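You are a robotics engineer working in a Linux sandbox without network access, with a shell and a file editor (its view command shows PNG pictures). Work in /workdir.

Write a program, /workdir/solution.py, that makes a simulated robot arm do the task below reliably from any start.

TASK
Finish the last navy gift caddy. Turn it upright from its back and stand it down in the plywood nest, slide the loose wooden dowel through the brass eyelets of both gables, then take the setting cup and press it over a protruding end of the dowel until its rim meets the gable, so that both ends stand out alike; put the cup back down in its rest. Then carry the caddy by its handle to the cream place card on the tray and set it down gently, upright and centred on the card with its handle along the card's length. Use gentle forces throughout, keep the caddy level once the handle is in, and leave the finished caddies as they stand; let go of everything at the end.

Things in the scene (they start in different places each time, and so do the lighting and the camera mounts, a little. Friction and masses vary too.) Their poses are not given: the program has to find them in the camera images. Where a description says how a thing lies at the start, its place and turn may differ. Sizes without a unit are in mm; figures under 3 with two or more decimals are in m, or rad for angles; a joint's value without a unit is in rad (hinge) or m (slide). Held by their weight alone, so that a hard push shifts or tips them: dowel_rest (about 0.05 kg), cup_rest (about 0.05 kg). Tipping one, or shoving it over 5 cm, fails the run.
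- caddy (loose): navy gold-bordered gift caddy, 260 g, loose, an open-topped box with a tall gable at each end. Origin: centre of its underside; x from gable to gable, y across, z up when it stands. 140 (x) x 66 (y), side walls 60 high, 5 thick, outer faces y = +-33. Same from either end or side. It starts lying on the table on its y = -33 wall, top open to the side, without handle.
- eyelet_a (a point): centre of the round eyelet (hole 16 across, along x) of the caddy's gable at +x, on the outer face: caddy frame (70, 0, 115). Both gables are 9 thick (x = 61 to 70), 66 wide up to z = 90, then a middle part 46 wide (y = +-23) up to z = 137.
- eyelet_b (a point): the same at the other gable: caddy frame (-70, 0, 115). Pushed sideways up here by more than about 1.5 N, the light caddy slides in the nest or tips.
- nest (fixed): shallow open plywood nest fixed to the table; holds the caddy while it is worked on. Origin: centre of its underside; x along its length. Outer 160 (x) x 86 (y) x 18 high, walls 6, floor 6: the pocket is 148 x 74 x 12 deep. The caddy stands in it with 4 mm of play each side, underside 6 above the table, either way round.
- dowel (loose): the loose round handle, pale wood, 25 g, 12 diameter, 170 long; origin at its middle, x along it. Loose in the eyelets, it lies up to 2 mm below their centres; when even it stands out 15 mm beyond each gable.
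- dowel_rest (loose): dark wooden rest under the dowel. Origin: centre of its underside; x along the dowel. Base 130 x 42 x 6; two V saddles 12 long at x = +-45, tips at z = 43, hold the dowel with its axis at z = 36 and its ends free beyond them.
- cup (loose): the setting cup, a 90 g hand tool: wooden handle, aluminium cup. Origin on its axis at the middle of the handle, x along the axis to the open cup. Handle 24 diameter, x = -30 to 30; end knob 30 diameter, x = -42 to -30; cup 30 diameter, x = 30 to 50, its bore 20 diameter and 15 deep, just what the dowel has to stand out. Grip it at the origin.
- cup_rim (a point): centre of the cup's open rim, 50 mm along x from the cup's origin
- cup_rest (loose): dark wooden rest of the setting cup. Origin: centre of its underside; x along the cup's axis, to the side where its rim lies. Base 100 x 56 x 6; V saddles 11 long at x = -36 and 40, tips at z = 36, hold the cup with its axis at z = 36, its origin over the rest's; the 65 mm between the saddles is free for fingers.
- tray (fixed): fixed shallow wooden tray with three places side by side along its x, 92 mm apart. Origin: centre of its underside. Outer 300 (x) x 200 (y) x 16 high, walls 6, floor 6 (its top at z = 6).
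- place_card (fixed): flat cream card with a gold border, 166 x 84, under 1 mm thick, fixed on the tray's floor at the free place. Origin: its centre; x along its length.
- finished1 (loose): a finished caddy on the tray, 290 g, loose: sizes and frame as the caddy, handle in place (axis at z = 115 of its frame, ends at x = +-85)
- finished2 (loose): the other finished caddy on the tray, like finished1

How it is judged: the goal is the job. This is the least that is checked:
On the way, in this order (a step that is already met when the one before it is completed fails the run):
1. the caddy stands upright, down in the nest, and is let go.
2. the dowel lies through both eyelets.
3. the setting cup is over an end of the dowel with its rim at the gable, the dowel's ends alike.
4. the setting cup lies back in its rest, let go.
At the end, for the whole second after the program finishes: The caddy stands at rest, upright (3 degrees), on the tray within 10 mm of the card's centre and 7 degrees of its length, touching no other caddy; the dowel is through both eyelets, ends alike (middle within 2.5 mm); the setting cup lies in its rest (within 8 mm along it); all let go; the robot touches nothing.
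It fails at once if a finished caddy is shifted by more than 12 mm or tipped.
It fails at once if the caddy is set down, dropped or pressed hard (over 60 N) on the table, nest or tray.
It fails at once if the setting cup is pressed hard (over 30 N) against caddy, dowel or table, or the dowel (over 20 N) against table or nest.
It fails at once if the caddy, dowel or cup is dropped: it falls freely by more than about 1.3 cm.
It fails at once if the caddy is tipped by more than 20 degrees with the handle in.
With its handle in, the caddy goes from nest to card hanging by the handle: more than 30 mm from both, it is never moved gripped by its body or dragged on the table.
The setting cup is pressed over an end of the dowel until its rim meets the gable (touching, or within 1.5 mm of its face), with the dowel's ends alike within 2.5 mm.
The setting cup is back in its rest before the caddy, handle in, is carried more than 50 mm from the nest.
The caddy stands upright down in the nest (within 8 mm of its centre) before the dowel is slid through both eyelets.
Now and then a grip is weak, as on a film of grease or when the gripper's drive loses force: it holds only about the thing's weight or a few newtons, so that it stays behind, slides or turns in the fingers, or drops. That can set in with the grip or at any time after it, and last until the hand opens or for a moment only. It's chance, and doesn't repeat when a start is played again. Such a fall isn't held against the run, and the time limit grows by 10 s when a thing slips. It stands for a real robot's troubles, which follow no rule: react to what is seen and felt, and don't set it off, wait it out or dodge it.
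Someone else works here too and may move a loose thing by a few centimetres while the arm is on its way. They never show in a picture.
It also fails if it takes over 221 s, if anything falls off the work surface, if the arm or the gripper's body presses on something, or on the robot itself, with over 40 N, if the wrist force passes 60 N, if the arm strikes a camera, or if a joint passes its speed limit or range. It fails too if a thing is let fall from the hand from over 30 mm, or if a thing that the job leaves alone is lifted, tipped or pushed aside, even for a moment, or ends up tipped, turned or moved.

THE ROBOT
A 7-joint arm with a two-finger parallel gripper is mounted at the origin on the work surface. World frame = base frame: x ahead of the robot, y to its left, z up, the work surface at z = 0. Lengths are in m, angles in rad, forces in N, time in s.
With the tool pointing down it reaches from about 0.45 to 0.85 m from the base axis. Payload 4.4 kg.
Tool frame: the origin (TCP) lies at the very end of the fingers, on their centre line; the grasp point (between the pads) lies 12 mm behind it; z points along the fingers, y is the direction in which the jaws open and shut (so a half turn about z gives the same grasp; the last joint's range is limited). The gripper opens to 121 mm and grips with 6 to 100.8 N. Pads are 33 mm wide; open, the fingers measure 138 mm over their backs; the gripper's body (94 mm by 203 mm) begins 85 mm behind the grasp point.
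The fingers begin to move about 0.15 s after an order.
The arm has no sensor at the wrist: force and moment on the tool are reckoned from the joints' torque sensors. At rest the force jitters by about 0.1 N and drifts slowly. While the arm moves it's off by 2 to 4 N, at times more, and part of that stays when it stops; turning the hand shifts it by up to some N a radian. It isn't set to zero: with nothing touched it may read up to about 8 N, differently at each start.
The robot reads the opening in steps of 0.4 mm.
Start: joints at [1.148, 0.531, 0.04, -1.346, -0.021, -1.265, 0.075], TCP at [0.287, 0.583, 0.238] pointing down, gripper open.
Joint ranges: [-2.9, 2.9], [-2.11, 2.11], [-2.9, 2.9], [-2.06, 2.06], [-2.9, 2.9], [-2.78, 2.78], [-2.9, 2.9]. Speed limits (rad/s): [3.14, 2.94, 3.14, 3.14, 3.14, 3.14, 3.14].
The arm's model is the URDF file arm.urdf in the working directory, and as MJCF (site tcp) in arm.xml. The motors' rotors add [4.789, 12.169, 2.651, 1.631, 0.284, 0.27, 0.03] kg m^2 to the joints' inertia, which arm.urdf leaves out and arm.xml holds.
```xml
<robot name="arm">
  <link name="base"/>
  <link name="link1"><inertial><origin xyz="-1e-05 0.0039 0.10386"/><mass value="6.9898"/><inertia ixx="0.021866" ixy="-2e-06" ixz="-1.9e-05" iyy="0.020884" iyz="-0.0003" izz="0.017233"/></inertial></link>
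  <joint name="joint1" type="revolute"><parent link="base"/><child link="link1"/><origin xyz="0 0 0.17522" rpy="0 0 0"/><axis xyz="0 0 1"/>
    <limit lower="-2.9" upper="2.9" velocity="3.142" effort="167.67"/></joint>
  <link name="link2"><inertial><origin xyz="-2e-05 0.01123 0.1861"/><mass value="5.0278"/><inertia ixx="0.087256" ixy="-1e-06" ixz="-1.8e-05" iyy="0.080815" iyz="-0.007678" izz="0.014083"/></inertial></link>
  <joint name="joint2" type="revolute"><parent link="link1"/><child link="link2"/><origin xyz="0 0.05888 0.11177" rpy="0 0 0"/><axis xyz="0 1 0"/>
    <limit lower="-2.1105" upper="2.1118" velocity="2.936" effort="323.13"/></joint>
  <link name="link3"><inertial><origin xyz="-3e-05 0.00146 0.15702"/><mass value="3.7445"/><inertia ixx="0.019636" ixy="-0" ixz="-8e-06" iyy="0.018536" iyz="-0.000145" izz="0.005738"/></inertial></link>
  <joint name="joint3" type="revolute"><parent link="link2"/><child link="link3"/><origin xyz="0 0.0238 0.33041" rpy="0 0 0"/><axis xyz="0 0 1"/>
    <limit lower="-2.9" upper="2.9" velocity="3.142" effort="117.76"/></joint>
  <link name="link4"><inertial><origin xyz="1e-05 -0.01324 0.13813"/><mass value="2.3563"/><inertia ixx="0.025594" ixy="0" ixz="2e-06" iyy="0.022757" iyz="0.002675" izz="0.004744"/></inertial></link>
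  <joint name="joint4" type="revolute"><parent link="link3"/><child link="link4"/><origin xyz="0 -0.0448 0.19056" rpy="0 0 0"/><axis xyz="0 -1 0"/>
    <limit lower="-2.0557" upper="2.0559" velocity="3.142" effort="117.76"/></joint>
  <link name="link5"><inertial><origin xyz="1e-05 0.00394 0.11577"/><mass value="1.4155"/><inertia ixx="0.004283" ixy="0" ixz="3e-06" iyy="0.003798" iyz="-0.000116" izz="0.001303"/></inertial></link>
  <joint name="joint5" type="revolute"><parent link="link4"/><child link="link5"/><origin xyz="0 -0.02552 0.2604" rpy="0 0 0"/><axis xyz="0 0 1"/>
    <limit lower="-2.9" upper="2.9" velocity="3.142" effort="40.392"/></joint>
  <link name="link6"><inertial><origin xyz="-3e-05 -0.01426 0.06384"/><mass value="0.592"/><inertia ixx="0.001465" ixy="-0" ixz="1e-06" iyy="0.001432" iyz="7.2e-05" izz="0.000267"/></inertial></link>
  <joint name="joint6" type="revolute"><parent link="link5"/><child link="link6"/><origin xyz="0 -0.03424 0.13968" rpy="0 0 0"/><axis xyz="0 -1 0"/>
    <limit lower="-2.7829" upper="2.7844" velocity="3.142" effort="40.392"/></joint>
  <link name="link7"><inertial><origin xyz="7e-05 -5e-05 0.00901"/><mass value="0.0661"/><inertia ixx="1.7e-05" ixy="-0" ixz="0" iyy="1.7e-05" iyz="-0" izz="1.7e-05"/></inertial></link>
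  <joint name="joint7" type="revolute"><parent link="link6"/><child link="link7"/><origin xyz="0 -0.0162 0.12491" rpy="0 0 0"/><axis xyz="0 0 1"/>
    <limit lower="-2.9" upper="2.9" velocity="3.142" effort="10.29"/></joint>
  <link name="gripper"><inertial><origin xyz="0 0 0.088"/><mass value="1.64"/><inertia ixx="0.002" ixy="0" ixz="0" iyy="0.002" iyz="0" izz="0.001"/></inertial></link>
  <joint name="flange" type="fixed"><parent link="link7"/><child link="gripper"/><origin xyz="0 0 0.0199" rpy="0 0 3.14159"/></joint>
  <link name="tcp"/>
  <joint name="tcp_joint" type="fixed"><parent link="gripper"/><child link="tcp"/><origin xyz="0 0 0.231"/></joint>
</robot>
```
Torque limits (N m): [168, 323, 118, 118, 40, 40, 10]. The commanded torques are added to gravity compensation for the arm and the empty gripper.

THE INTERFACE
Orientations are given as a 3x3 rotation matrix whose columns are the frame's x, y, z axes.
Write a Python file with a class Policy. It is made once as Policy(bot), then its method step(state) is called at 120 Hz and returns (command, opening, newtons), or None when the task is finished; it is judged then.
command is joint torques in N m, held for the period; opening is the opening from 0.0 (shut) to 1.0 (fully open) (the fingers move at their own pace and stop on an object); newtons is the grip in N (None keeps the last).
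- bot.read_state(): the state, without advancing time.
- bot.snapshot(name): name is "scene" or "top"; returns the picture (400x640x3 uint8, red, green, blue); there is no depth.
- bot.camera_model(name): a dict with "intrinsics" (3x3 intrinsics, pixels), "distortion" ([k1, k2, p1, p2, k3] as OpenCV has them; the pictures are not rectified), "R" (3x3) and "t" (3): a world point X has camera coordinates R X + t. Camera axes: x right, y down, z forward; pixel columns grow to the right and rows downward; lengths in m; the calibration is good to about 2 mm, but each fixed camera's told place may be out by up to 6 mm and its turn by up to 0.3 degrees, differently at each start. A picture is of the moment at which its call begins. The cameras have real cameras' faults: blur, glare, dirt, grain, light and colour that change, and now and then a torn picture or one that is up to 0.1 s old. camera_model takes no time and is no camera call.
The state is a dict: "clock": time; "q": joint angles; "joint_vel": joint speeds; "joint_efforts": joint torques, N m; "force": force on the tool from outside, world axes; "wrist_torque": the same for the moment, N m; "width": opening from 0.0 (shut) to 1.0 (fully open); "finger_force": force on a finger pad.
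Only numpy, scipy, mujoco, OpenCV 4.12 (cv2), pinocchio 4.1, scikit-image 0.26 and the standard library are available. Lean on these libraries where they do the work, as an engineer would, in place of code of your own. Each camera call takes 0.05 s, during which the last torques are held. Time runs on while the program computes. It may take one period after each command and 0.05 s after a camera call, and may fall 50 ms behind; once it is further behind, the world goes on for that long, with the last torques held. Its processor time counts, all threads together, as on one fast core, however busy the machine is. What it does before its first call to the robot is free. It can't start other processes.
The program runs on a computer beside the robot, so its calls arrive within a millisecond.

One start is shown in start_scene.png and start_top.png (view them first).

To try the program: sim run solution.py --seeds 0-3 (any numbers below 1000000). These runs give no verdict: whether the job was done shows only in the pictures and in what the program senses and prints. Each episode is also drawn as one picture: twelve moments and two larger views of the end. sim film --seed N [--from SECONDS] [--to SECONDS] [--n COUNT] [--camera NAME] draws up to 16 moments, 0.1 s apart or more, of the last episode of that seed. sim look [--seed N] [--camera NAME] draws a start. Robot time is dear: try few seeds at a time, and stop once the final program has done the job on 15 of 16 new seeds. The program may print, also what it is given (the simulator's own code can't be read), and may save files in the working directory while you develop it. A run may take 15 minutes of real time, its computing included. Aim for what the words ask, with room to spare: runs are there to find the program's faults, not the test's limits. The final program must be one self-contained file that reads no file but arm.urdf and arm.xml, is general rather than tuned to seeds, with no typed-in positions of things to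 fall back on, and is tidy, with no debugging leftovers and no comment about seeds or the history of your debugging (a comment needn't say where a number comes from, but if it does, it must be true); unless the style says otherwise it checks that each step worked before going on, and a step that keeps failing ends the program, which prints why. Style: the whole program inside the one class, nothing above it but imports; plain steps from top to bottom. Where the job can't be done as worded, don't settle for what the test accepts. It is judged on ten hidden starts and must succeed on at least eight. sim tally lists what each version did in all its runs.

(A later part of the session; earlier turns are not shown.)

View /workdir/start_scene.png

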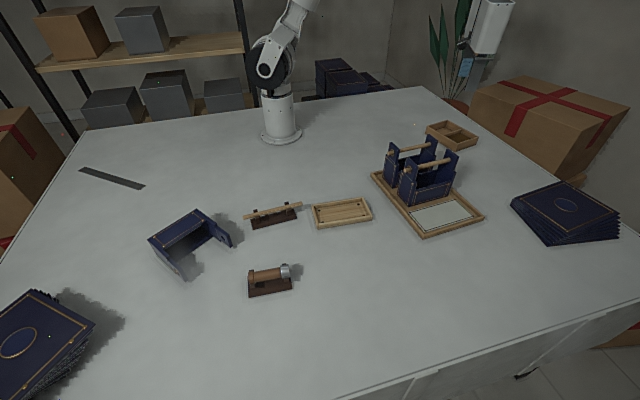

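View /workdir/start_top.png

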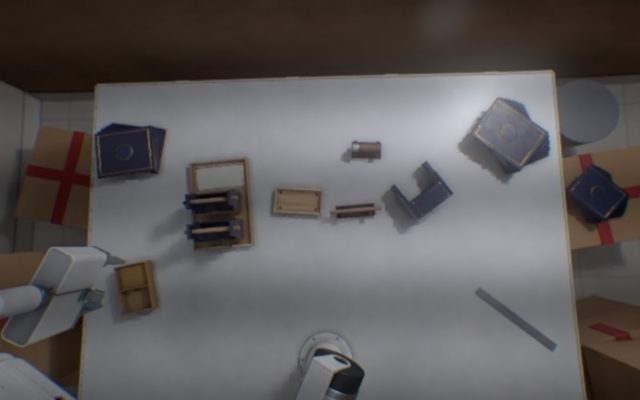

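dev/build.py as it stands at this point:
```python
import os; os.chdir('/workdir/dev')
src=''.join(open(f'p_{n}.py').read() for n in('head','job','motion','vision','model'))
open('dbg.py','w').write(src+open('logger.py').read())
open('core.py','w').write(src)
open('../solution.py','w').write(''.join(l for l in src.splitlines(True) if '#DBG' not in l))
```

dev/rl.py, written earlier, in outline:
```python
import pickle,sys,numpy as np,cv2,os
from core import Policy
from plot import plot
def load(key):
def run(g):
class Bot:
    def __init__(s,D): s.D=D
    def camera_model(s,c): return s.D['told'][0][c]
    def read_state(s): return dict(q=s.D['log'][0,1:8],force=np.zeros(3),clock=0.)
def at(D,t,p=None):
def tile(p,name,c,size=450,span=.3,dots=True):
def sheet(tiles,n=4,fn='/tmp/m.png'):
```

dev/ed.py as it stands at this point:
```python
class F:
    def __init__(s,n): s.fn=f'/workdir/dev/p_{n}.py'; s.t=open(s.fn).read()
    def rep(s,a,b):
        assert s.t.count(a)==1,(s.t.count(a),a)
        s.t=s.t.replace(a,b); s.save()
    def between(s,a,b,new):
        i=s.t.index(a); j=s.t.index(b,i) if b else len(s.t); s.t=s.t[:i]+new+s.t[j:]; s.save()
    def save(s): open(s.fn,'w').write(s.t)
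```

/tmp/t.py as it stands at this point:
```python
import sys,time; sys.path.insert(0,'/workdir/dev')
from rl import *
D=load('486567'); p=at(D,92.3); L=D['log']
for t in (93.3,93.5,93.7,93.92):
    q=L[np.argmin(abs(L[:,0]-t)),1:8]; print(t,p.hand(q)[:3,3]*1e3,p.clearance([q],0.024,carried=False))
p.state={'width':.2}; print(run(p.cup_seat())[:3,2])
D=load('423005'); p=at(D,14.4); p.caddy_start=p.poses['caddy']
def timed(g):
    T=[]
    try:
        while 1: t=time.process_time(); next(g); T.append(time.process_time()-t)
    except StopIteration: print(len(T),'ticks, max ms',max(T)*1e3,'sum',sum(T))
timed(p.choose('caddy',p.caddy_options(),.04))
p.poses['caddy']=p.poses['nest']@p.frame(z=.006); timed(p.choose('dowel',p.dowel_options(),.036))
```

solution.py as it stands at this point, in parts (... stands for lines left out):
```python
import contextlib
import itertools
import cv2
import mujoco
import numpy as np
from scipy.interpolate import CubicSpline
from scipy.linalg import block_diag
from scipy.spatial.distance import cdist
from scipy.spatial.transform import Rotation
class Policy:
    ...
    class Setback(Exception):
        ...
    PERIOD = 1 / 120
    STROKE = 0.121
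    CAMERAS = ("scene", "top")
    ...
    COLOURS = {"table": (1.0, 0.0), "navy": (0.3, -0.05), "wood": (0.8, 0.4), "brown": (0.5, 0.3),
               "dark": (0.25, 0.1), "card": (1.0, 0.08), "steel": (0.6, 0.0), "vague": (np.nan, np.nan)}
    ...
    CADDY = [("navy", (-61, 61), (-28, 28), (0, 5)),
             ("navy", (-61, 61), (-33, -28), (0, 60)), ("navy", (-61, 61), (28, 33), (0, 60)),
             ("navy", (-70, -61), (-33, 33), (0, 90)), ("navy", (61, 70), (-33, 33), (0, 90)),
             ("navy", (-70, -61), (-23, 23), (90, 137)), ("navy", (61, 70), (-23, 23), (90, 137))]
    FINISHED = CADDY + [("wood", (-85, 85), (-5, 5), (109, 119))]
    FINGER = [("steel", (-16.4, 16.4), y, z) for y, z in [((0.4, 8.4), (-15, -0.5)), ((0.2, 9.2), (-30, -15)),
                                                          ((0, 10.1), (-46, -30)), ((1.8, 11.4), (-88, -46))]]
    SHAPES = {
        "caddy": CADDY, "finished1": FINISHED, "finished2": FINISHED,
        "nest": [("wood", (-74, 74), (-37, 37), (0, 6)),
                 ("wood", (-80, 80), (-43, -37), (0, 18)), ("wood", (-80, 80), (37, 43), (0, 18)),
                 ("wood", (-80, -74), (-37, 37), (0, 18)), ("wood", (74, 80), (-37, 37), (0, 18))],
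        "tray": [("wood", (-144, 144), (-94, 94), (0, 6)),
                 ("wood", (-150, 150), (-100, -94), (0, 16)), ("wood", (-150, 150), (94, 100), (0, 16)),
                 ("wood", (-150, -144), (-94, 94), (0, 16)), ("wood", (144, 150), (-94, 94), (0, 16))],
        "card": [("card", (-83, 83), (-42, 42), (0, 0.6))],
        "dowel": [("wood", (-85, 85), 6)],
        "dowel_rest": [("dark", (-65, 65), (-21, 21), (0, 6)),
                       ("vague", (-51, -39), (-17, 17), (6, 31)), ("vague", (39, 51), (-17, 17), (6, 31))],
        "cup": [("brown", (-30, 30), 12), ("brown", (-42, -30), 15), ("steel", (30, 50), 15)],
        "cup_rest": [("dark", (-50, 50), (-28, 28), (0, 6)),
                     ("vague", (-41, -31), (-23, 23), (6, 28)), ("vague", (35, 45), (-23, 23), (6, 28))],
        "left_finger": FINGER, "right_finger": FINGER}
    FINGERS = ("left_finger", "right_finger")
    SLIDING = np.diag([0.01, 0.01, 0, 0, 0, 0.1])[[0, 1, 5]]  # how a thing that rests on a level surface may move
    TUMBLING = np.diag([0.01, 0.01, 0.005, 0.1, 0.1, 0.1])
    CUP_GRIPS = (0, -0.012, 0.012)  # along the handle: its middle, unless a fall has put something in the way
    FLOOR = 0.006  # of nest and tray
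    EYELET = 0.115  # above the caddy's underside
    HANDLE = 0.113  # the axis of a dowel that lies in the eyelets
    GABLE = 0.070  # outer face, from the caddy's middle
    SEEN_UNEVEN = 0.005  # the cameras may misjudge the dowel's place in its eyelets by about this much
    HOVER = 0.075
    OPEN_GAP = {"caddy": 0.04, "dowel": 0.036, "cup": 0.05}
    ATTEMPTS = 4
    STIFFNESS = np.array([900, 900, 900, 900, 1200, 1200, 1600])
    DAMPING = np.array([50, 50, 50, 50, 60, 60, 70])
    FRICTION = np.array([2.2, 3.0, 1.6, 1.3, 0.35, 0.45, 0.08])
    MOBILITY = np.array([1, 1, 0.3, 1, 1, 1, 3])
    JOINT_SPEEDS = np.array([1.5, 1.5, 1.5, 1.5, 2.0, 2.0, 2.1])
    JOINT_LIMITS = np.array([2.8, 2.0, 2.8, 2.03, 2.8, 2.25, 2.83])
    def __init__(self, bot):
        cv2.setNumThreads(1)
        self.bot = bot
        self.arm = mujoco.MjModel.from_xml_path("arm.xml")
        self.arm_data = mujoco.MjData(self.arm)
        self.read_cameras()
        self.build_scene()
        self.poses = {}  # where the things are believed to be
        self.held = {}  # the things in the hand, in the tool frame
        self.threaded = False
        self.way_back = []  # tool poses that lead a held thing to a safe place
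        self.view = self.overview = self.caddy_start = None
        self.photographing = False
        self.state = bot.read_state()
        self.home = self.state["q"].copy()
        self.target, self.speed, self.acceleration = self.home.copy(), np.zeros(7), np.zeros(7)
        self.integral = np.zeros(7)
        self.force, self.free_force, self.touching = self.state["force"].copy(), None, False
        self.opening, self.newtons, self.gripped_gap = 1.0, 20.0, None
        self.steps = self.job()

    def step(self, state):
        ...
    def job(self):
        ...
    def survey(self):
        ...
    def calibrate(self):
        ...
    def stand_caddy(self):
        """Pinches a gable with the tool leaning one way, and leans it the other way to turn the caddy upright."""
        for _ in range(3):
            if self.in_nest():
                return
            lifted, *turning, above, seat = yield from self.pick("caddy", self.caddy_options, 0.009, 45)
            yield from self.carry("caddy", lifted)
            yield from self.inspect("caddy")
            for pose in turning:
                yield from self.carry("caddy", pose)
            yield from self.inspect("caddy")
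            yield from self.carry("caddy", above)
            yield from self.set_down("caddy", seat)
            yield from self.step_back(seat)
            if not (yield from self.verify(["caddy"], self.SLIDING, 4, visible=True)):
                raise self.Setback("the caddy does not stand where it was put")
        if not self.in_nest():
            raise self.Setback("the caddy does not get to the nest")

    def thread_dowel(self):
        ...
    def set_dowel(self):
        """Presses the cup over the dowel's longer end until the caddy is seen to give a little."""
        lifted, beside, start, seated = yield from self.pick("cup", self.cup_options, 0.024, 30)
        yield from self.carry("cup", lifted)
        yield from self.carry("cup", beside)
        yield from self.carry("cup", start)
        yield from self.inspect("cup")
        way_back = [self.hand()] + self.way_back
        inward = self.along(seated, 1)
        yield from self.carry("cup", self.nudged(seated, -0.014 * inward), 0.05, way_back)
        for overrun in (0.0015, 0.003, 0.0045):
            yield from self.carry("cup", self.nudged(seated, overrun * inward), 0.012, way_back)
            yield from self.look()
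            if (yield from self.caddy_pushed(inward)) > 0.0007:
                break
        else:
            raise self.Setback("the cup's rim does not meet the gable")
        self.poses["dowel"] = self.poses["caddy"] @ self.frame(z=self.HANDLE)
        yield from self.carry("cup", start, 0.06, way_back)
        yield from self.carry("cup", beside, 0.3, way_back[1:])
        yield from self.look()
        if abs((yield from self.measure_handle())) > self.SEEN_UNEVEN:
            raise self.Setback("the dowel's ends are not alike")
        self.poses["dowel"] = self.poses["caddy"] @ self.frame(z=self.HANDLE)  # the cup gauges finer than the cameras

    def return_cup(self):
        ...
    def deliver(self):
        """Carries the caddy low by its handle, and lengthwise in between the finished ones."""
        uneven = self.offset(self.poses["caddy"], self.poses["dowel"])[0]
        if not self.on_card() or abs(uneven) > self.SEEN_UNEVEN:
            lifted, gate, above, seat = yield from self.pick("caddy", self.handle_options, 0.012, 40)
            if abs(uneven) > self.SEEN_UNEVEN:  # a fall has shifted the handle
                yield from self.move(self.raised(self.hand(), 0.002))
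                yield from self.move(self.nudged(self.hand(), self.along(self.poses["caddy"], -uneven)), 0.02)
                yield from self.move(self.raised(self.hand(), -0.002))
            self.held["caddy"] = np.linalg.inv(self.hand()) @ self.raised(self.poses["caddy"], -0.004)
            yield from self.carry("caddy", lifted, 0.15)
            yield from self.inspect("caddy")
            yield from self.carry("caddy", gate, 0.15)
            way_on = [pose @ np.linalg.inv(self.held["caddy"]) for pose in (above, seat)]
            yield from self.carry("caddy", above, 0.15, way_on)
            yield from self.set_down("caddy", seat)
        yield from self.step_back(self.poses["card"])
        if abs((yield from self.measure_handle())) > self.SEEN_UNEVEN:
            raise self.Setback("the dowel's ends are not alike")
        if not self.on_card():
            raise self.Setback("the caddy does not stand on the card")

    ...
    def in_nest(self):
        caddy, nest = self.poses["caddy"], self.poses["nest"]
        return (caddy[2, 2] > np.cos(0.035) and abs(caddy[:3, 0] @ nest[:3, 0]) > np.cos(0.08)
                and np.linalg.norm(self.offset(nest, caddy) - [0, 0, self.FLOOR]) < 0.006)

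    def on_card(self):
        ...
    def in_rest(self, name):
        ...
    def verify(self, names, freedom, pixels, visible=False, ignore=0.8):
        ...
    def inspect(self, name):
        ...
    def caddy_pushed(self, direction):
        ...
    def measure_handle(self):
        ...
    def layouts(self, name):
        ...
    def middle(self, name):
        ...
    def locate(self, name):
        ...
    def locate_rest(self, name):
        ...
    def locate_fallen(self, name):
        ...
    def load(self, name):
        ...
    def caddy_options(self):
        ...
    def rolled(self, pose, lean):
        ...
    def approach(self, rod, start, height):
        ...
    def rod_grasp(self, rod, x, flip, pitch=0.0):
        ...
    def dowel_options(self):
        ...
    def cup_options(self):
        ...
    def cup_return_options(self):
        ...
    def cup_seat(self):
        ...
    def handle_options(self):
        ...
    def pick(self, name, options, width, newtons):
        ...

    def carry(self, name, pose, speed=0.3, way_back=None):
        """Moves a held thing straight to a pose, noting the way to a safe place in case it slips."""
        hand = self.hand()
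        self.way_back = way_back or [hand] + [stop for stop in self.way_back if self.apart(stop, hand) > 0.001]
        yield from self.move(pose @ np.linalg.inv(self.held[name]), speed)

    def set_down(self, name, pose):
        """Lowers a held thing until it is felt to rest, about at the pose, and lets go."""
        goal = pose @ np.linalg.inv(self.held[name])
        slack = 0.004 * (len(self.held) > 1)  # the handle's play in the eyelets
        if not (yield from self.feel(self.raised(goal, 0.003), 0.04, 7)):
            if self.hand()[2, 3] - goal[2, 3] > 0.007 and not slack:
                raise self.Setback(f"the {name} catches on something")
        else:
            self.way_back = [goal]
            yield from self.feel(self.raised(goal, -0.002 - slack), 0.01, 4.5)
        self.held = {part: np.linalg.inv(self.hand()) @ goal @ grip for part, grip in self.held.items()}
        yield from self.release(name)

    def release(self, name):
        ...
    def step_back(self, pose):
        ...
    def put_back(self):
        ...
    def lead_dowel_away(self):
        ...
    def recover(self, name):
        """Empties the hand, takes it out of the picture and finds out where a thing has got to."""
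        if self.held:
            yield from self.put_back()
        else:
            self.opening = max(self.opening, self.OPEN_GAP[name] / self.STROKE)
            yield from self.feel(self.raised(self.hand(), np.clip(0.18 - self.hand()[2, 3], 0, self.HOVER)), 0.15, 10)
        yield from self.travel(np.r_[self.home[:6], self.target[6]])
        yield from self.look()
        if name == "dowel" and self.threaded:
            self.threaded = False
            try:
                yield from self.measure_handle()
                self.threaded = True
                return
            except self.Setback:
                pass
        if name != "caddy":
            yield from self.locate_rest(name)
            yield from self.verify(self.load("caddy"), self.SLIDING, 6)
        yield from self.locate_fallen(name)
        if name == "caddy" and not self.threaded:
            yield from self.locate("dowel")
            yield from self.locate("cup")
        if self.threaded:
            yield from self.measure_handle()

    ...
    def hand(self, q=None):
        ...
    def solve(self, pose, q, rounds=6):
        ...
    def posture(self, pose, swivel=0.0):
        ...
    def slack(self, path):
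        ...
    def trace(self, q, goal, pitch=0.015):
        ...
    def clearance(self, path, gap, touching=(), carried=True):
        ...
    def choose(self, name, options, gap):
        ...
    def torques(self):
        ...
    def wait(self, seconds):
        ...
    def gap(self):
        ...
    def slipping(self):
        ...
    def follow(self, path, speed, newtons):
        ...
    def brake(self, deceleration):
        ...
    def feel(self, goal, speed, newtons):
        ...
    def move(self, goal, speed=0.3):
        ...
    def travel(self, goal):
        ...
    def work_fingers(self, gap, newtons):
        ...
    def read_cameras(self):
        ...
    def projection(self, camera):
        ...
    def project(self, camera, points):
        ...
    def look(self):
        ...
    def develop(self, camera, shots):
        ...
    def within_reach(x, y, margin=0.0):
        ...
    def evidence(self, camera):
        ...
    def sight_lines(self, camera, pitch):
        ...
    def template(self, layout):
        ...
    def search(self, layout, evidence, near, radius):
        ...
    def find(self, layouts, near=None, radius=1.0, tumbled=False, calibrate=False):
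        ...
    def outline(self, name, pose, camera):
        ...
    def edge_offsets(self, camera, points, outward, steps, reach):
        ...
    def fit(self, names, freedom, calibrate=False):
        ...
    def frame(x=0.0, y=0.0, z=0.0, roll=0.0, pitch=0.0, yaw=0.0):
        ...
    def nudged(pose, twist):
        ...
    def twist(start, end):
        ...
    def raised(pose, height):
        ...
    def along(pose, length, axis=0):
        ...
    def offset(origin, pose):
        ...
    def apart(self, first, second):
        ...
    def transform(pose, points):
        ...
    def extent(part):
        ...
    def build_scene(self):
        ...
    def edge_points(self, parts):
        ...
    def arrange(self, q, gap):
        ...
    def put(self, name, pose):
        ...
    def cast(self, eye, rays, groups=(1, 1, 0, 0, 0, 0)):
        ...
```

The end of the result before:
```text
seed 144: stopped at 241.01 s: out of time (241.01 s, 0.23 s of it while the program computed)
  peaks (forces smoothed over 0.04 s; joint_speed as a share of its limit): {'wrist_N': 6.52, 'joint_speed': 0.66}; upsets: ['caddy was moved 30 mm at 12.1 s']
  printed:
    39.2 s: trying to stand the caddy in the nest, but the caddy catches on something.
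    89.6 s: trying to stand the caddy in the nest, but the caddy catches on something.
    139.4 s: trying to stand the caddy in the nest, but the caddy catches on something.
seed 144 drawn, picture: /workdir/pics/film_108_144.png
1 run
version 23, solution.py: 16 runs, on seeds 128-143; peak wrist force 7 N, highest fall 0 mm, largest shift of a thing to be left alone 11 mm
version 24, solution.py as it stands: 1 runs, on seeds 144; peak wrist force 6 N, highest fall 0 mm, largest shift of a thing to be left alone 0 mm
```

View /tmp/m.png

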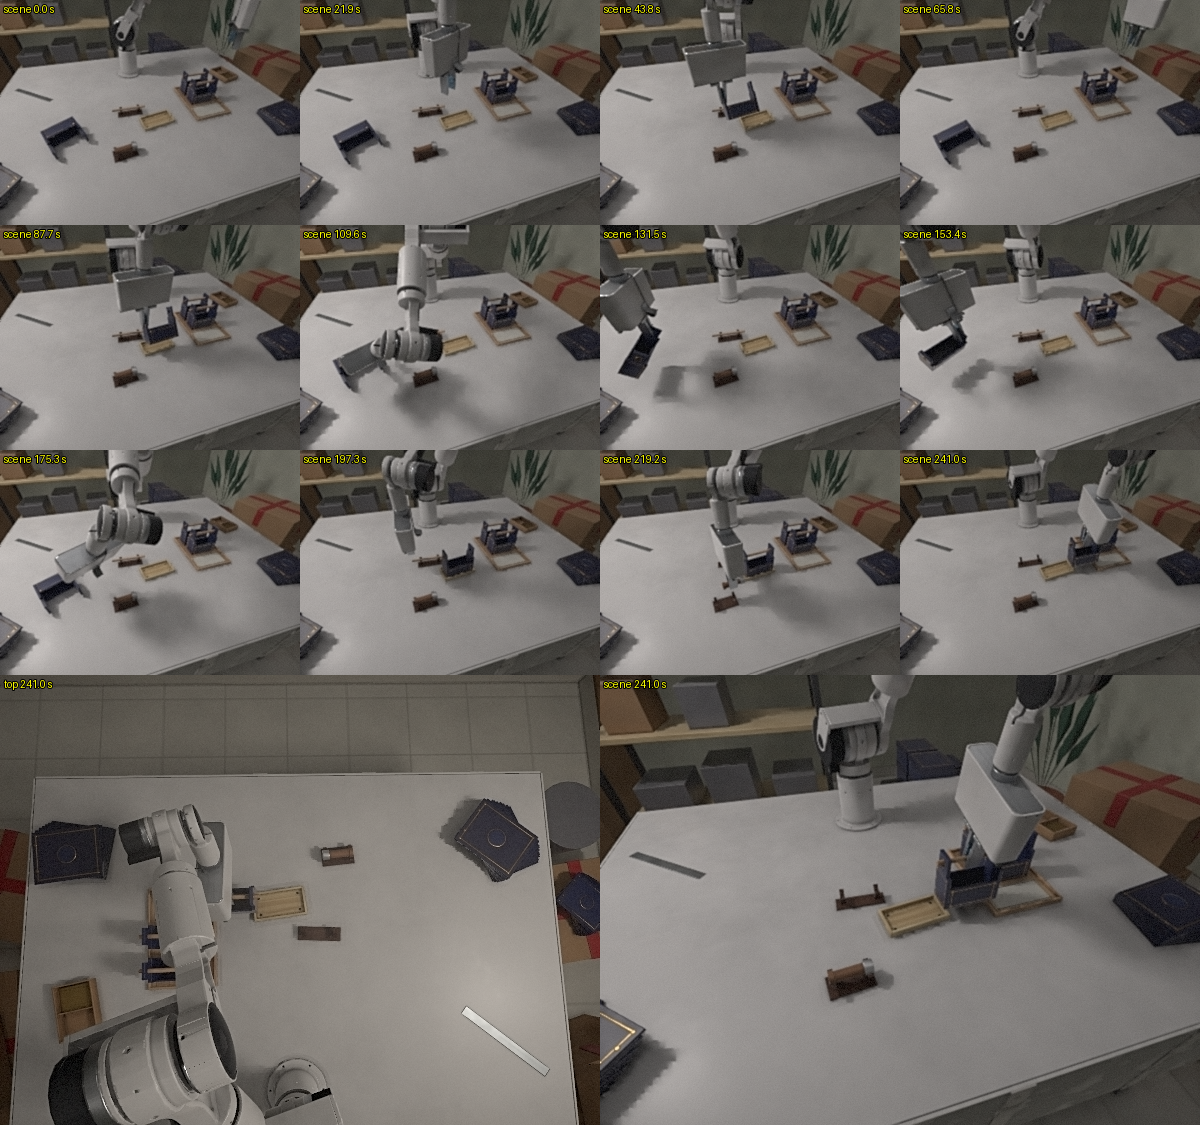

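```bash
cd /workdir && python dev/build.py; echo '{"until":"stand"}' > dev/inject.json; sim run dev/dbg.py --seeds 144;  K=$(ls -t dev/data | head -1 | tr -dc 0-9); T=9 python dev/rl.py $K | grep -v "fit cup_rest\|fit dowel" | head -60
```

```text
seed 144: ran (200.9 s, 0.24 s of it while the program computed)
  peaks (forces smoothed over 0.04 s; joint_speed as a share of its limit): {'wrist_N': 7.66, 'joint_speed': 0.66}; upsets: ['caddy was moved 30 mm at 12.1 s']
  printed:
    KEY 537486
    39.1 s: trying to stand the caddy in the nest, but the caddy catches on something.
    89.6 s: trying to stand the caddy in the nest, but the caddy catches on something.
    134.2 s: trying to stand the caddy in the nest, but the caddy catches on something.
    178.8 s: trying to stand the caddy in the nest, but the caddy catches on something.
    Stopped: could not stand the caddy in the nest in 4 attempts.
seed 144 drawn, picture: /workdir/pics/film_109_144.png
1 run
9.4 fit left_finger 0 0.988 0.000 83 [ 0. -0.  0.  0.  0.  0.]
9.4 fit tray 3 0.745 1.489 562 [-2.22  5.33  0.    0.    0.    3.65]
9.5 fit finished1 3 0.911 0.903 235 [ 3.14 -0.54  0.    0.    0.   -3.14]
9.5 fit finished2 3 0.882 0.948 325 [3.86 0.41 0.   0.   0.   6.35]
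9.6 fit nest 3 0.744 0.807 173 [-2.64 -1.77  0.    0.    0.    5.16]
9.6 fit caddy 3 0.900 1.698 219 [-3.79  0.   -0.73  0.    0.96  0.  ]
9.8 DONE calibrate the cameras
10.5 plan caddy 3.570 [-0.18  1.08 -0.02 -1.04 -0.49 -1.74  2.57] [[0.0, -0.643, -0.766], [0.066, -0.008, 0.079]]
14.5 fit caddy 3 0.847 3.553 187 [   3.      0.     -5.54    0.   -102.99   -0.  ]
14.6 fit caddy 3 0.378 2.882 209 [-7.12 -0.    8.45  0.   29.43  0.  ]
14.6 find ['caddy'] [((0.85), 0.65), ((0.38), 0.52)]
14.6 moved caddy True 29.937
16.9 fit caddy 3 0.919 3.298 254 [   3.07    0.     -5.46    0.   -103.44   -0.  ]
16.9 find ['caddy'] [((0.92), 0.79)]
16.9 relocated caddy [ 16.4  -24.95  -0.     0.    -0.     1.28]
17.6 plan caddy 3.060 [-0.21  1.13 -0.02 -0.94 -0.51 -1.78  2.52] [[0.0, -0.643, -0.766], [0.066, -0.008, 0.079]]
20.1 fit caddy 3 0.369 1.317 184 [-2.53  0.   -1.5  -0.    4.59  0.  ]
20.2 fit caddy 3 0.255 2.862 193 [-6.63 -0.    8.6   0.   29.39  0.  ]
20.2 fit caddy 3 0.310 1.203 172 [-5.21  0.    0.28  0.   12.73  0.  ]
20.2 find ['caddy'] [((0.37), 0.58), ((0.26), 0.5), ((0.31), 0.44)]
20.2 moved caddy False 0.000
22.7 fit caddy 3 0.922 2.078 253 [-4.41  0.   -2.3   0.   -0.29 -0.  ]
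22.7 find ['caddy'] [((0.92), 0.79)]
22.7 relocated caddy [-0.01  0.02  0.   -0.    0.   -0.29]
23.4 plan caddy 3.060 [-0.21  1.13 -0.02 -0.94 -0.51 -1.78  2.52] [[0.0, -0.643, -0.766], [0.066, -0.008, 0.079]]
25.9 fit caddy 3 0.359 1.249 183 [-2.5   0.   -1.19  0.    5.6   0.  ]
26.0 fit caddy 3 0.239 2.876 193 [-6.67 -0.    8.6   0.   29.86  0.  ]
26.1 fit caddy 3 0.290 1.174 171 [-4.53  0.    0.14  0.    6.2   0.  ]
26.1 find ['caddy'] [((0.36), 0.58), ((0.24), 0.5), ((0.29), 0.44)]
26.1 moved caddy False 0.000
27.6 gap 8.892 44.999
28.5 fit caddy 3 0.942 0.177 181 [ 0.    0.4   0.12 -7.26  0.    0.  ]
36.9 fit caddy 3 0.974 0.683 110 [-0.    0.39 -1.6   1.31  0.   -0.  ]
65.7 fit caddy 3 0.627 0.540 219 [  1.65  -0.49   1.58  -0.   -19.39  -6.  ]
65.8 fit caddy 6 0.935 2.194 200 [ -1.04   3.5   -6.6  271.77 -19.33  -7.67]
65.8 fit caddy 3 0.912 2.174 254 [ -1.53   0.    -2.42   0.   -43.02  -0.  ]
65.9 fit caddy 6 0.913 0.280 255 [ -0.21   0.14   0.46 -19.04   2.36  -4.87]
65.9 find ['caddy'] [((0.89), 0.86), ((0.91), 0.79)]
65.9 recovered caddy [-0.46 -0.03  0.89  0.51  0.89 -0.01  0.46 -0.43 -0.    1.    0.03  0.03]
66.1 find ['dowel_rest', 'dowel'] [((0.97), 0.8), ((0.64), 0.68)]
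66.3 find ['cup_rest', 'cup'] [((0.92), 0.79)]
67.0 plan caddy 3.170 [-0.21  1.1  -0.02 -0.97 -0.5  -1.75  2.53] [[0.0, -0.643, -0.766], [0.066, -0.008, 0.079]]
70.7 fit caddy 3 0.509 2.251 147 [ -1.11   0.05  -2.04   0.19 -43.85  -1.24]
70.8 fit caddy 3 0.230 3.371 115 [-2.88 -0.32 10.73 -0.07 15.96  0.45]
70.8 fit caddy 3 0.315 1.703 110 [  8.82   0.03   0.28   0.25 -57.32  -1.62]
70.8 find ['caddy'] [((0.51), 0.59), ((0.23), 0.51), ((0.31), 0.47)]
70.8 moved caddy True 6.477
73.3 fit caddy 3 0.918 2.068 255 [-4.45  0.05 -2.56 -0.    0.25  0.01]
73.3 find ['caddy'] [((0.92), 0.79)]
73.3 relocated caddy [-0.2  -0.13  0.   -0.    0.    0.25]
74.0 plan caddy 2.980 [-0.21  1.1  -0.02 -0.97 -0.5  -1.75  2.53] [[0.0, -0.643, -0.766], [0.066, -0.008, 0.079]]
76.5 fit caddy 3 0.470 2.084 147 [ -1.27   0.04  -1.69   0.17 -38.92  -1.1 ]
76.5 fit caddy 3 0.227 3.770 114 [-2.61 -0.36 12.21 -0.07 14.8   0.42]
76.6 fit caddy 3 0.502 1.738 149 [  5.69   0.1   -2.48   0.31 -70.28  -1.99]
76.6 find ['caddy'] [((0.47), 0.59), ((0.23), 0.51), ((0.5), 0.48)]
76.6 moved caddy False 0.000
78.1 gap 8.892 44.989
79.0 fit caddy 3 0.949 0.171 178 [-0.    0.25 -0.44  5.97 -0.   -0.  ]
87.3 fit caddy 3 0.982 0.632 108 [-0.    0.17 -2.15 25.15  0.01 -0.  ]
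116.1 fit caddy 3 0.613 0.428 218 [  1.88  -0.27   0.88   0.   -20.43  -6.32]
```

```bash
cd /workdir && python dev/rl.py 537486 | head -34; python dev/rl.py 537486 c 35 41; sim film --seed 144 --from 37 --to 40 --n 4 --camera scene; cat > /tmp/t.py <<'E'
import sys; sys.path.insert(0,'/workdir/dev')
from rl import *
import rl
D=load('537486'); T=[]
for t in (0,16.8,36.8):
    p=at(D,t)
    if t==0: q=at(D,14); p.poses=q.poses; p.camera_poses=q.camera_poses
    for c in p.CAMERAS:
        o=tile(p,'nest',c,span=.3,dots=False)
        poses=p.arrange(p.view['q'],p.view['gap']); ctr=poses['nest'][None,:3,3]; u=p.project(c,ctr)[0]; S=np.linalg.norm(ctr-p.camera_poses[c][:3,3])*450/.3/p.intrinsics[c][0,0]
        A=np.array([[S,0,225-S*u[0]],[0,S,225-S*u[1]]])
        for n in('nest','caddy'):
          P,ow,st,_=p.outline(n,poses[n],c)
          if len(P):
            for X,e in zip(p.project(c,P),p.edge_offsets(c,P,ow,st,1.2)[0]): cv2.circle(o,tuple(np.rint(A@np.r_[X,1]).astype(int)),1,(0,255,0) if abs(e)<1 else (0,0,255),-1)
        T.append(o)
sheet(T[0::2]+T[1::2],3)
L=D['log']; 
for t in (38.5,38.9,39.0,39.1): print(t,(p.hand(L[np.argmin(abs(L[:,0]-t)),1:8])@at(D,65).poses['nest']*0+p.hand(L[np.argmin(abs(L[:,0]-t)),1:8])@p.held['caddy'])[:3,3]*1e3)
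print(p.poses['nest'][:3,3]*1e3)
E
python /tmp/t.py
```

View /tmp/p.png

View /tmp/m.png

```text
1.4 fit tray 3 0.812 1.502 1078 [-3.89  4.46  0.    0.    0.   22.37]
1.5 fit tray 3 0.501 1.606 1035 [ 4.33  0.02  0.    0.    0.   28.32]
1.5 fit tray 3 0.593 2.930 1058 [  5.59  -1.28   0.     0.     0.   -79.78]
1.6 fit tray 3 0.365 3.838 1106 [ -0.9   -6.99   0.     0.     0.   126.92]
1.6 find ['tray', 'card', 'finished1', 'finished2'] [((0.81), 0.47), ((0.5), 0.35), ((0.59), 0.35), ((0.37), 0.34)]
1.9 fit nest 3 0.905 1.324 173 [ 2.89 -3.43  0.    0.    0.   23.96]
1.9 find ['nest'] [((0.91), 0.96)]
2.1 fit cup_rest 3 0.921 1.173 179 [-0.21  3.01  0.    0.    0.   -9.47]
2.2 fit cup_rest 3 0.630 0.316 173 [ -0.71  -0.5    0.     0.     0.   -12.27]
2.2 fit cup_rest 3 0.691 1.133 224 [ -3.24   0.17   0.     0.     0.   -46.68]
2.2 find ['cup_rest', 'cup'] [((0.92), 0.81), ((0.63), 0.76), ((0.69), 0.68)]
2.5 fit dowel_rest 3 0.804 1.015 288 [ 1.05  1.66  0.    0.    0.   53.61]
2.6 fit dowel_rest 3 0.672 1.370 281 [-4.11  0.43  0.    0.    0.   54.71]
2.6 fit dowel_rest 3 0.663 1.581 298 [-4.7   1.82  0.    0.    0.   55.04]
2.6 find ['dowel_rest', 'dowel'] [((0.8), 0.77), ((0.67), 0.7), ((0.66), 0.64)]
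2.9 fit caddy 3 0.898 3.712 215 [ -3.82   0.    -3.63   0.   -46.42  -0.  ]
3.0 fit caddy 3 0.273 3.090 134 [   3.59   -0.      3.53    0.   -118.91   -0.  ]
3.0 find ['caddy'] [((0.9), 0.79), ((0.27), 0.66)]
3.0 DONE find the things
5.7 fit left_finger 0 0.980 0.000 49 [-0.  0.  0.  0.  0.  0.]
7.4 fit left_finger 0 0.994 0.000 78 [0. 0. 0. 0. 0. 0.]
9.4 fit left_finger 0 0.988 0.000 83 [ 0. -0.  0.  0.  0.  0.]
9.4 fit tray 3 0.745 1.489 562 [-2.22  5.33  0.    0.    0.    3.65]
9.5 fit finished1 3 0.911 0.903 235 [ 3.14 -0.54  0.    0.    0.   -3.14]
9.5 fit finished2 3 0.882 0.948 325 [3.86 0.41 0.   0.   0.   6.35]
9.6 fit nest 3 0.744 0.807 173 [-2.64 -1.77  0.    0.    0.    5.16]
9.6 fit caddy 3 0.900 1.698 219 [-3.79  0.   -0.73  0.    0.96  0.  ]
9.7 fit dowel_rest 3 0.830 1.402 288 [4.48 1.31 0.   0.   0.   2.5 ]
9.7 fit cup_rest 3 0.912 1.792 179 [-3.9  -0.33  0.    0.    0.    0.76]
9.8 fit dowel 1 0.965 1.602 157 [5.22 0.   0.   0.   0.   0.  ]
9.8 DONE calibrate the cameras
10.5 plan caddy 3.570 [-0.18  1.08 -0.02 -1.04 -0.49 -1.74  2.57] [[0.0, -0.643, -0.766], [0.066, -0.008, 0.079]]
14.5 fit caddy 3 0.847 3.553 187 [   3.      0.     -5.54    0.   -102.99   -0.  ]
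14.6 fit caddy 3 0.378 2.882 209 [-7.12 -0.    8.45  0.   29.43  0.  ]
picture: /workdir/pics/part_18_144.png
38.5 [545.15  45.9   39.72]
38.9 [545.19  45.93  28.3 ]
39.0 [545.21  46.    24.33]
39.1 [545.2   45.98  20.39]
[545.2   45.84   0.  ]
Exception ignored on flushing sys.stdout:
BrokenPipeError: [Errno 32] Broken pipe
Traceback (most recent call last):
  File "/workdir/dev/rl.py", line 47, in <module>
    elif a[0]=='c': curves(D,float(a[1]),float(a[2]))
                    ~~~~~~^^^^^^^^^^^^^^^^^^^^^^^^^^^
  File "/workdir/dev/rl.py", line 43, in curves
    plot(L[:,0],[('pos',H),('perr',(T-H)*1e3),('qerr',(L[:,8:15]-L[:,1:8])*1e3),('force',L[:,15:18]),('mom',L[:,18:21]),('gap',np.minimum(L[:,21]*121,50)),('ff',L[:,22])])
    ~~~~^^^^^^^^^^^^^^^^^^^^^^^^^^^^^^^^^^^^^^^^^^^^^^^^^^^^^^^^^^^^^^^^^^^^^^^^^^^^^^^^^^^^^^^^^^^^^^^^^^^^^^^^^^^^^^^^^^^^^^^^^^^^^^^^^^^^^^^^^^^^^^^^^^^^^^^^^^^^^^^^^^^
  File "/workdir/dev/plot.py", line 11, in plot
    y0=int(H-5-(0-lo)/(hi-lo)*(H-10)); cv2.line(im,(0,y0),(W,y0),(200,)*3)
                                       ~~~~~~~~^^^^^^^^^^^^^^^^^^^^^^^^^^^
cv2.error: OpenCV(4.12.0) :-1: error: (-5:Bad argument) in function 'line'
> Overload resolution failed:
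>  - Can't parse 'pt1'. Sequence item with index 1 has a wrong type
>  - Can't parse 'pt1'. Sequence item with index 1 has a wrong type
```

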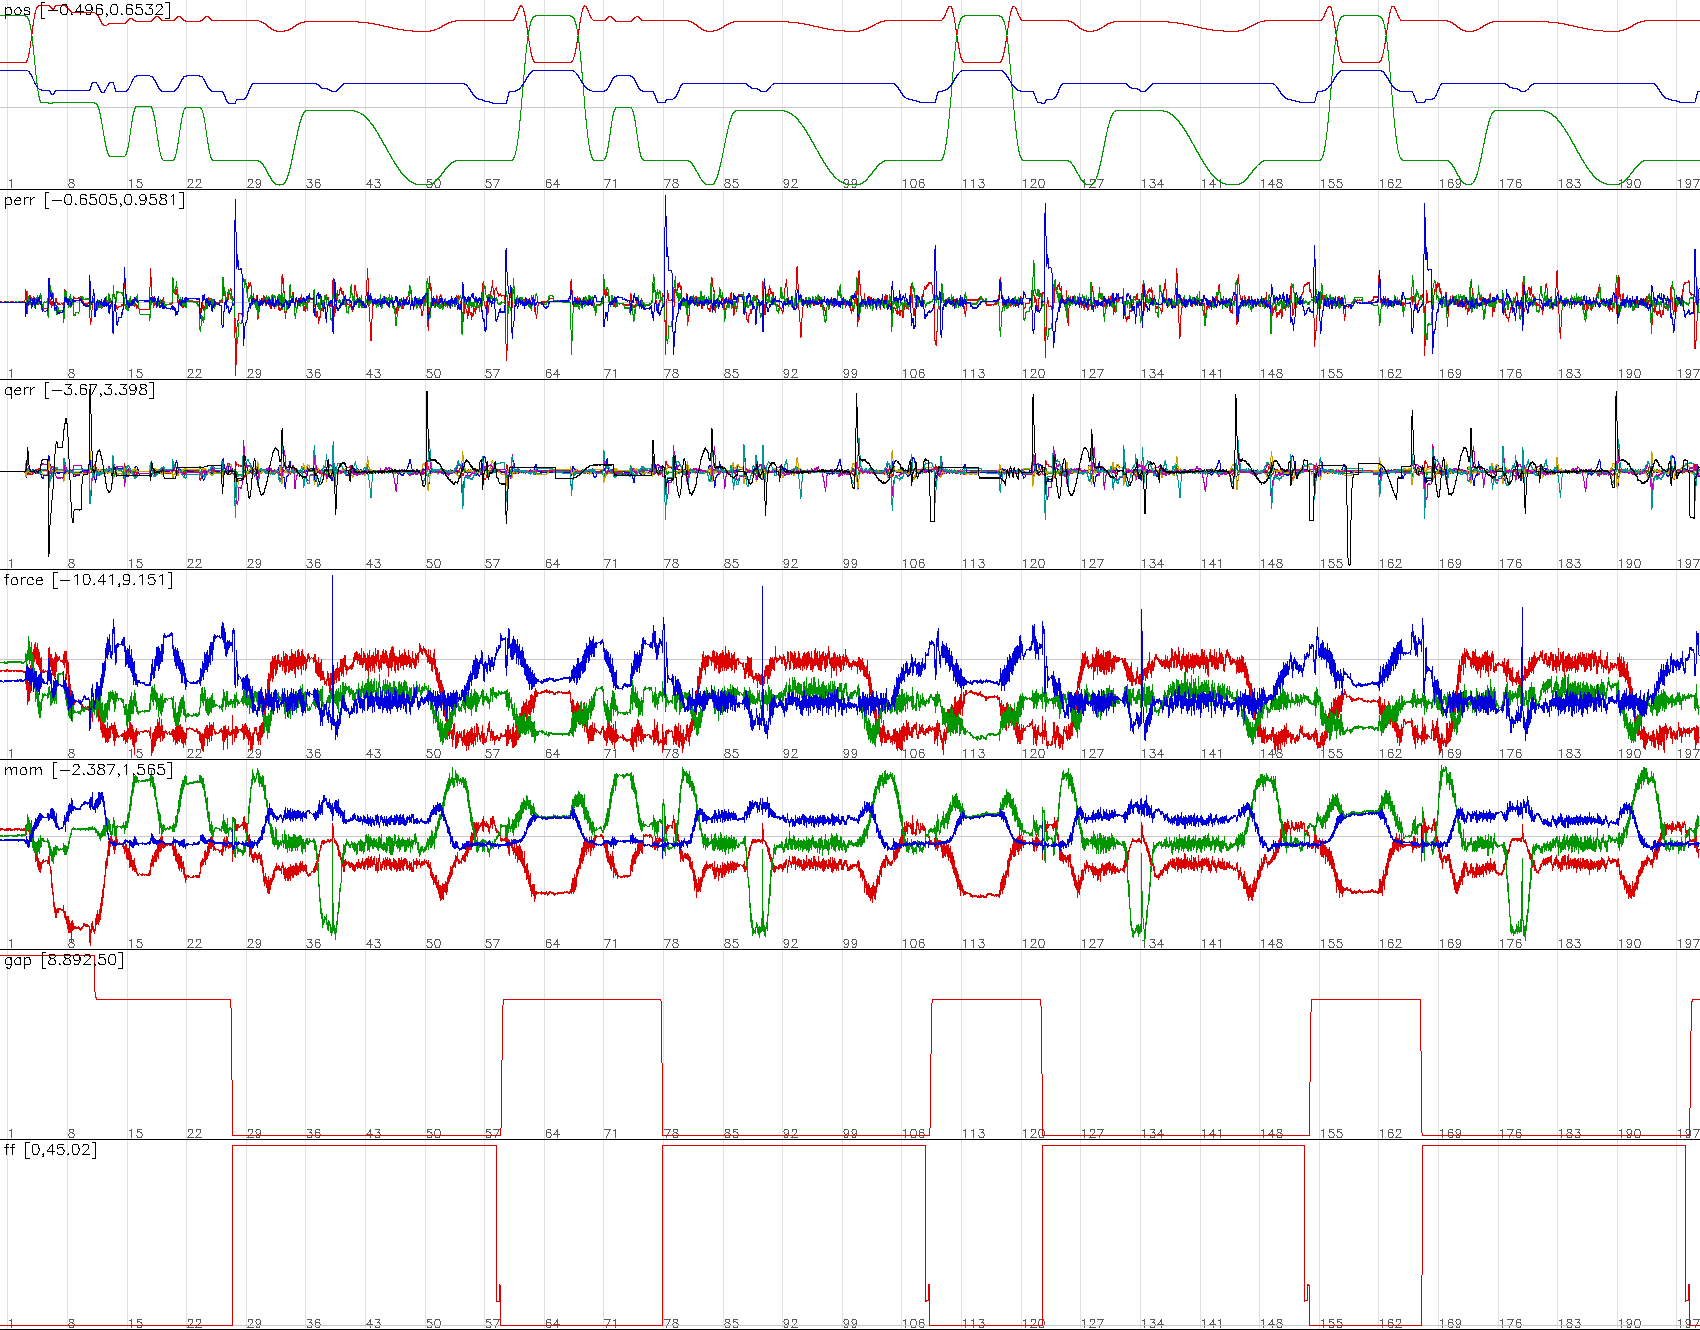

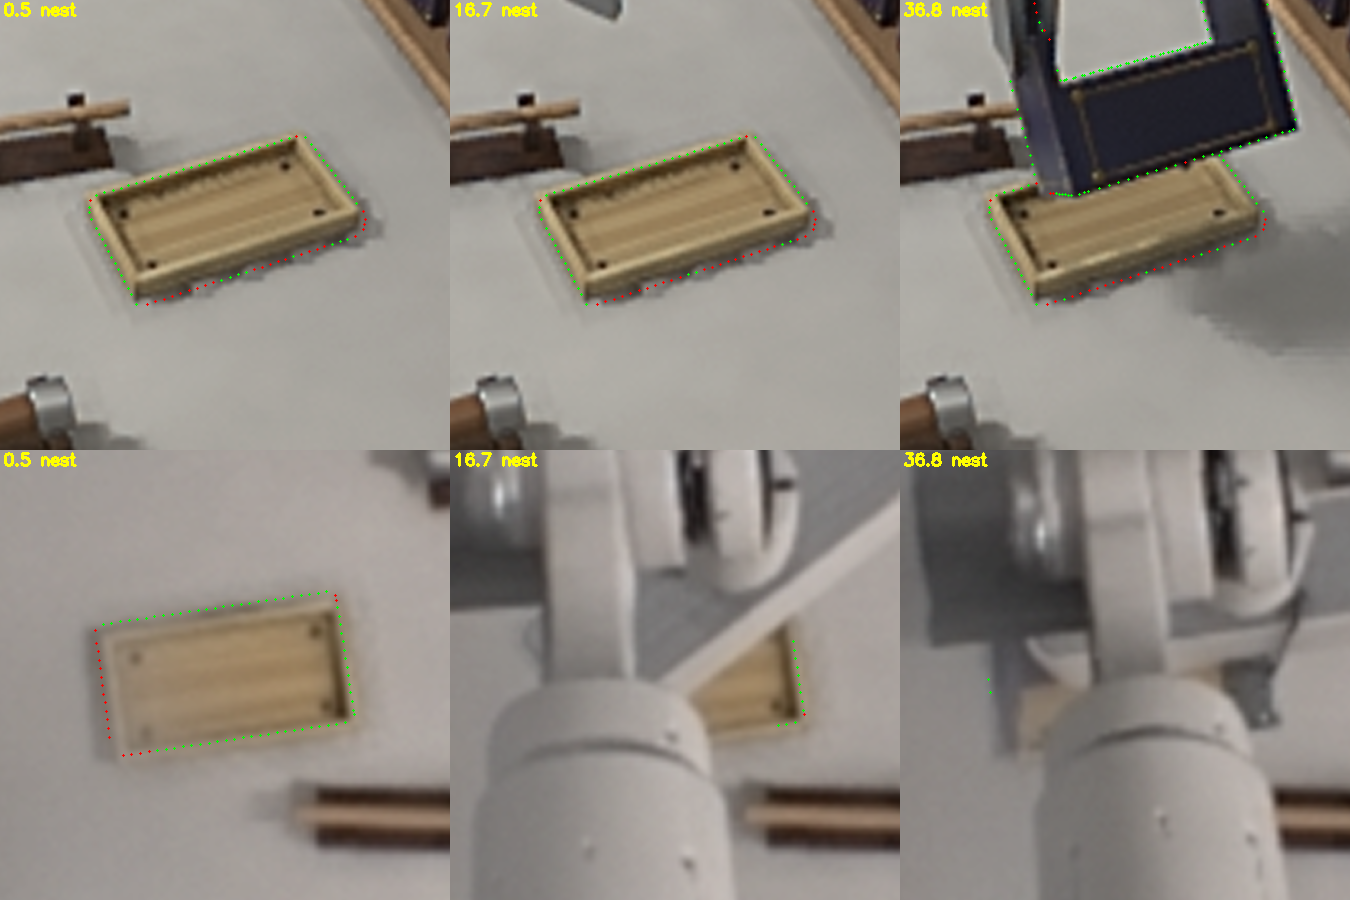

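```bash
cd /workdir/dev && python - <<'E'
from ed import F
j=F('job'); h=F('head')
j.rep('''            yield from self.set_down("caddy", seat)
            yield from self.step_back(seat)
''','''            seat = yield from self.feel_past_rim(seat)
            yield from self.set_down("caddy", seat)
            yield from self.step_back(seat)
''')
j.rep('''    def set_down(self, name, pose):''','''    def feel_past_rim(self, seat):
        """Lowers the caddy past the nest's rim, trying a little aside whenever it catches; returns the seat found."""
        for x, y in [(0, 0), (0, 1), (0, -1), (1, 0), (-1, 0), (1, 1), (-1, -1), (1, -1), (-1, 1)]:
            tried = self.nudged(seat, 0.004 * (self.along(self.poses["nest"], x) + self.along(self.poses["nest"], y, 1)))
            goal = tried @ np.linalg.inv(self.held["caddy"])
            yield from self.move(self.raised(goal, 0.02))
            if (yield from self.feel(self.raised(goal, 0.007), 0.025, 6)):
                self.note("past rim", x, y)  #DBG
                return tried
            yield from self.move(self.raised(self.hand(), 0.004))
        raise self.Setback("the caddy catches on the nest's rim")

    def set_down(self, name, pose):''')
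j.rep('''            tried = self.nudged(seat, 0.004 * (self.along(self.poses["nest"], x) + self.along(self.poses["nest"], y, 1)))
''','''            tried = self.nudged(seat, np.r_[self.poses["nest"][:3, :2] @ [0.004 * x, 0.004 * y], 0, 0, 0])
''')
j.rep('''[0, 0, self.FLOOR]) < 0.006)''','''[0, 0, self.FLOOR]) < 0.009)''')
j.rep('''        lifted, beside, start, seated = yield from self.pick("cup", self.cup_options''','''        if self.pressed and abs(self.offset(self.poses["caddy"], self.poses["dowel"])[0]) < self.SEEN_UNEVEN:
            return
        lifted, beside, start, seated = yield from self.pick("cup", self.cup_options''')
j.rep('''does not meet the gable")
''','''does not meet the gable")
        self.pressed = True
''')
h.rep('''        self.threaded = False
''','''        self.threaded = self.pressed = False
''')
E
cd ..; python dev/build.py; awk 'length>120{print FNR": "$0}' solution.py; echo '{}' > dev/inject.json; sim run dev/dbg.py --seeds 144,139,140; for f in $(ls -t dev/data | head -3); do python dev/rl.py $(echo $f | tr -dc 0-9) 2>/dev/null | grep -A3 "past rim\|handle" | grep -v "plan\|cup seat\|find"; echo; done
```

```text
seed 144: ran (98.17 s, 0.05 s of it while the program computed)
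  peaks (forces smoothed over 0.04 s; joint_speed as a share of its limit): {'wrist_N': 5.7, 'joint_speed': 0.66}; upsets: ['caddy was moved 30 mm at 11.9 s']
  printed:
    KEY 537486
    96.9 s: the finished caddy stands on the card.
seed 139: ran (99.58 s, 0.11 s of it while the program computed)
  peaks (forces smoothed over 0.04 s; joint_speed as a share of its limit): {'wrist_N': 5.34, 'joint_speed': 0.66}
  printed:
    KEY 253831
    98.3 s: the finished caddy stands on the card.
seed 140: ran (109.8 s)
  peaks (forces smoothed over 0.04 s; joint_speed as a share of its limit): {'wrist_N': 4.19, 'joint_speed': 0.66}; upsets: ['caddy was moved 17 mm at 12.6 s']
  printed:
    KEY 330921
    73.3 s: trying to set the dowel with the cup, but the dowel's ends are not alike.
    87.8 s: trying to carry the caddy to the card, but the caddy slipped in the fingers.
    108.5 s: the finished caddy stands on the card.
seed 139 drawn, picture: /workdir/pics/film_112_139.png
seed 140 drawn, picture: /workdir/pics/film_112_140.png
seed 144 drawn, picture: /workdir/pics/film_112_144.png
3 run
33.8 past rim 0 0
34.7 set down caddy 0.471
39.3 fit caddy 3 0.970 0.138 84 [ 0.26 -0.18  0.    0.   -0.    1.38]
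39.3 DONE stand the caddy in the nest
--
58.5 handle 9.000 6.923
58.5 DONE slide the dowel through the eyelets
61.1 fit cup_rest 3 0.833 1.301 84 [  -0.19    0.04    0.      0.      0.   -100.51]
--
73.3 handle 0.000 -5.000
81.9 fit cup_rest 3 1.000 0.156 61 [ 0.18 -0.41  0.    0.    0.   -3.07]
82.0 fit caddy 3 0.872 0.089 234 [ 0.02 -0.23  0.    0.   -0.    2.23]
82.9 fit cup 3 0.514 1.359 110 [  1.84   0.86   0.57  28.48   0.   -92.05]
--
83.5 handle -5.000 -0.887
83.5 DONE set the dowel with the cup
83.5 DONE put the cup back
--
94.4 handle 0.000 0.697
97.0 fit caddy 3 0.882 1.780 174 [-5.16 -0.57  0.    0.    0.   -4.41]
--
108.5 handle 0.697 0.844
108.5 DONE carry the caddy to the card

30.3 past rim 0 0
31.2 set down caddy 0.489
35.9 fit caddy 3 0.936 0.262 88 [-0.65  0.08 -0.    0.   -0.    0.82]
35.9 DONE stand the caddy in the nest
--
55.4 handle 9.000 8.611
55.4 DONE slide the dowel through the eyelets
58.7 fit cup_rest 3 0.140 0.872 50 [  2.06  -1.26   0.     0.     0.   -32.94]
--
75.8 handle 0.000 1.003
75.8 DONE set the dowel with the cup
75.8 fit cup_rest 3 1.000 0.298 36 [0.68 0.06 0.   0.   0.   1.81]
--
98.3 handle 0.000 -0.895
98.3 DONE carry the caddy to the card

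36.1 past rim 0 -1
36.8 set down caddy 1.614
41.0 fit caddy 3 0.956 0.193 106 [-0.21  0.51 -0.   -0.    0.   -1.27]
41.0 DONE stand the caddy in the nest
--
61.0 handle 9.000 9.685
61.0 DONE slide the dowel through the eyelets
63.5 fit cup_rest 3 0.812 1.303 96 [  0.28  -0.09   0.     0.     0.   104.81]
--
75.4 handle -0.000 -0.000
75.4 DONE set the dowel with the cup
75.5 fit cup_rest 3 1.000 0.240 51 [-0.22 -0.61  0.    0.    0.    0.76]
--
96.9 handle 0.000 -0.842
96.9 DONE carry the caddy to the card
```

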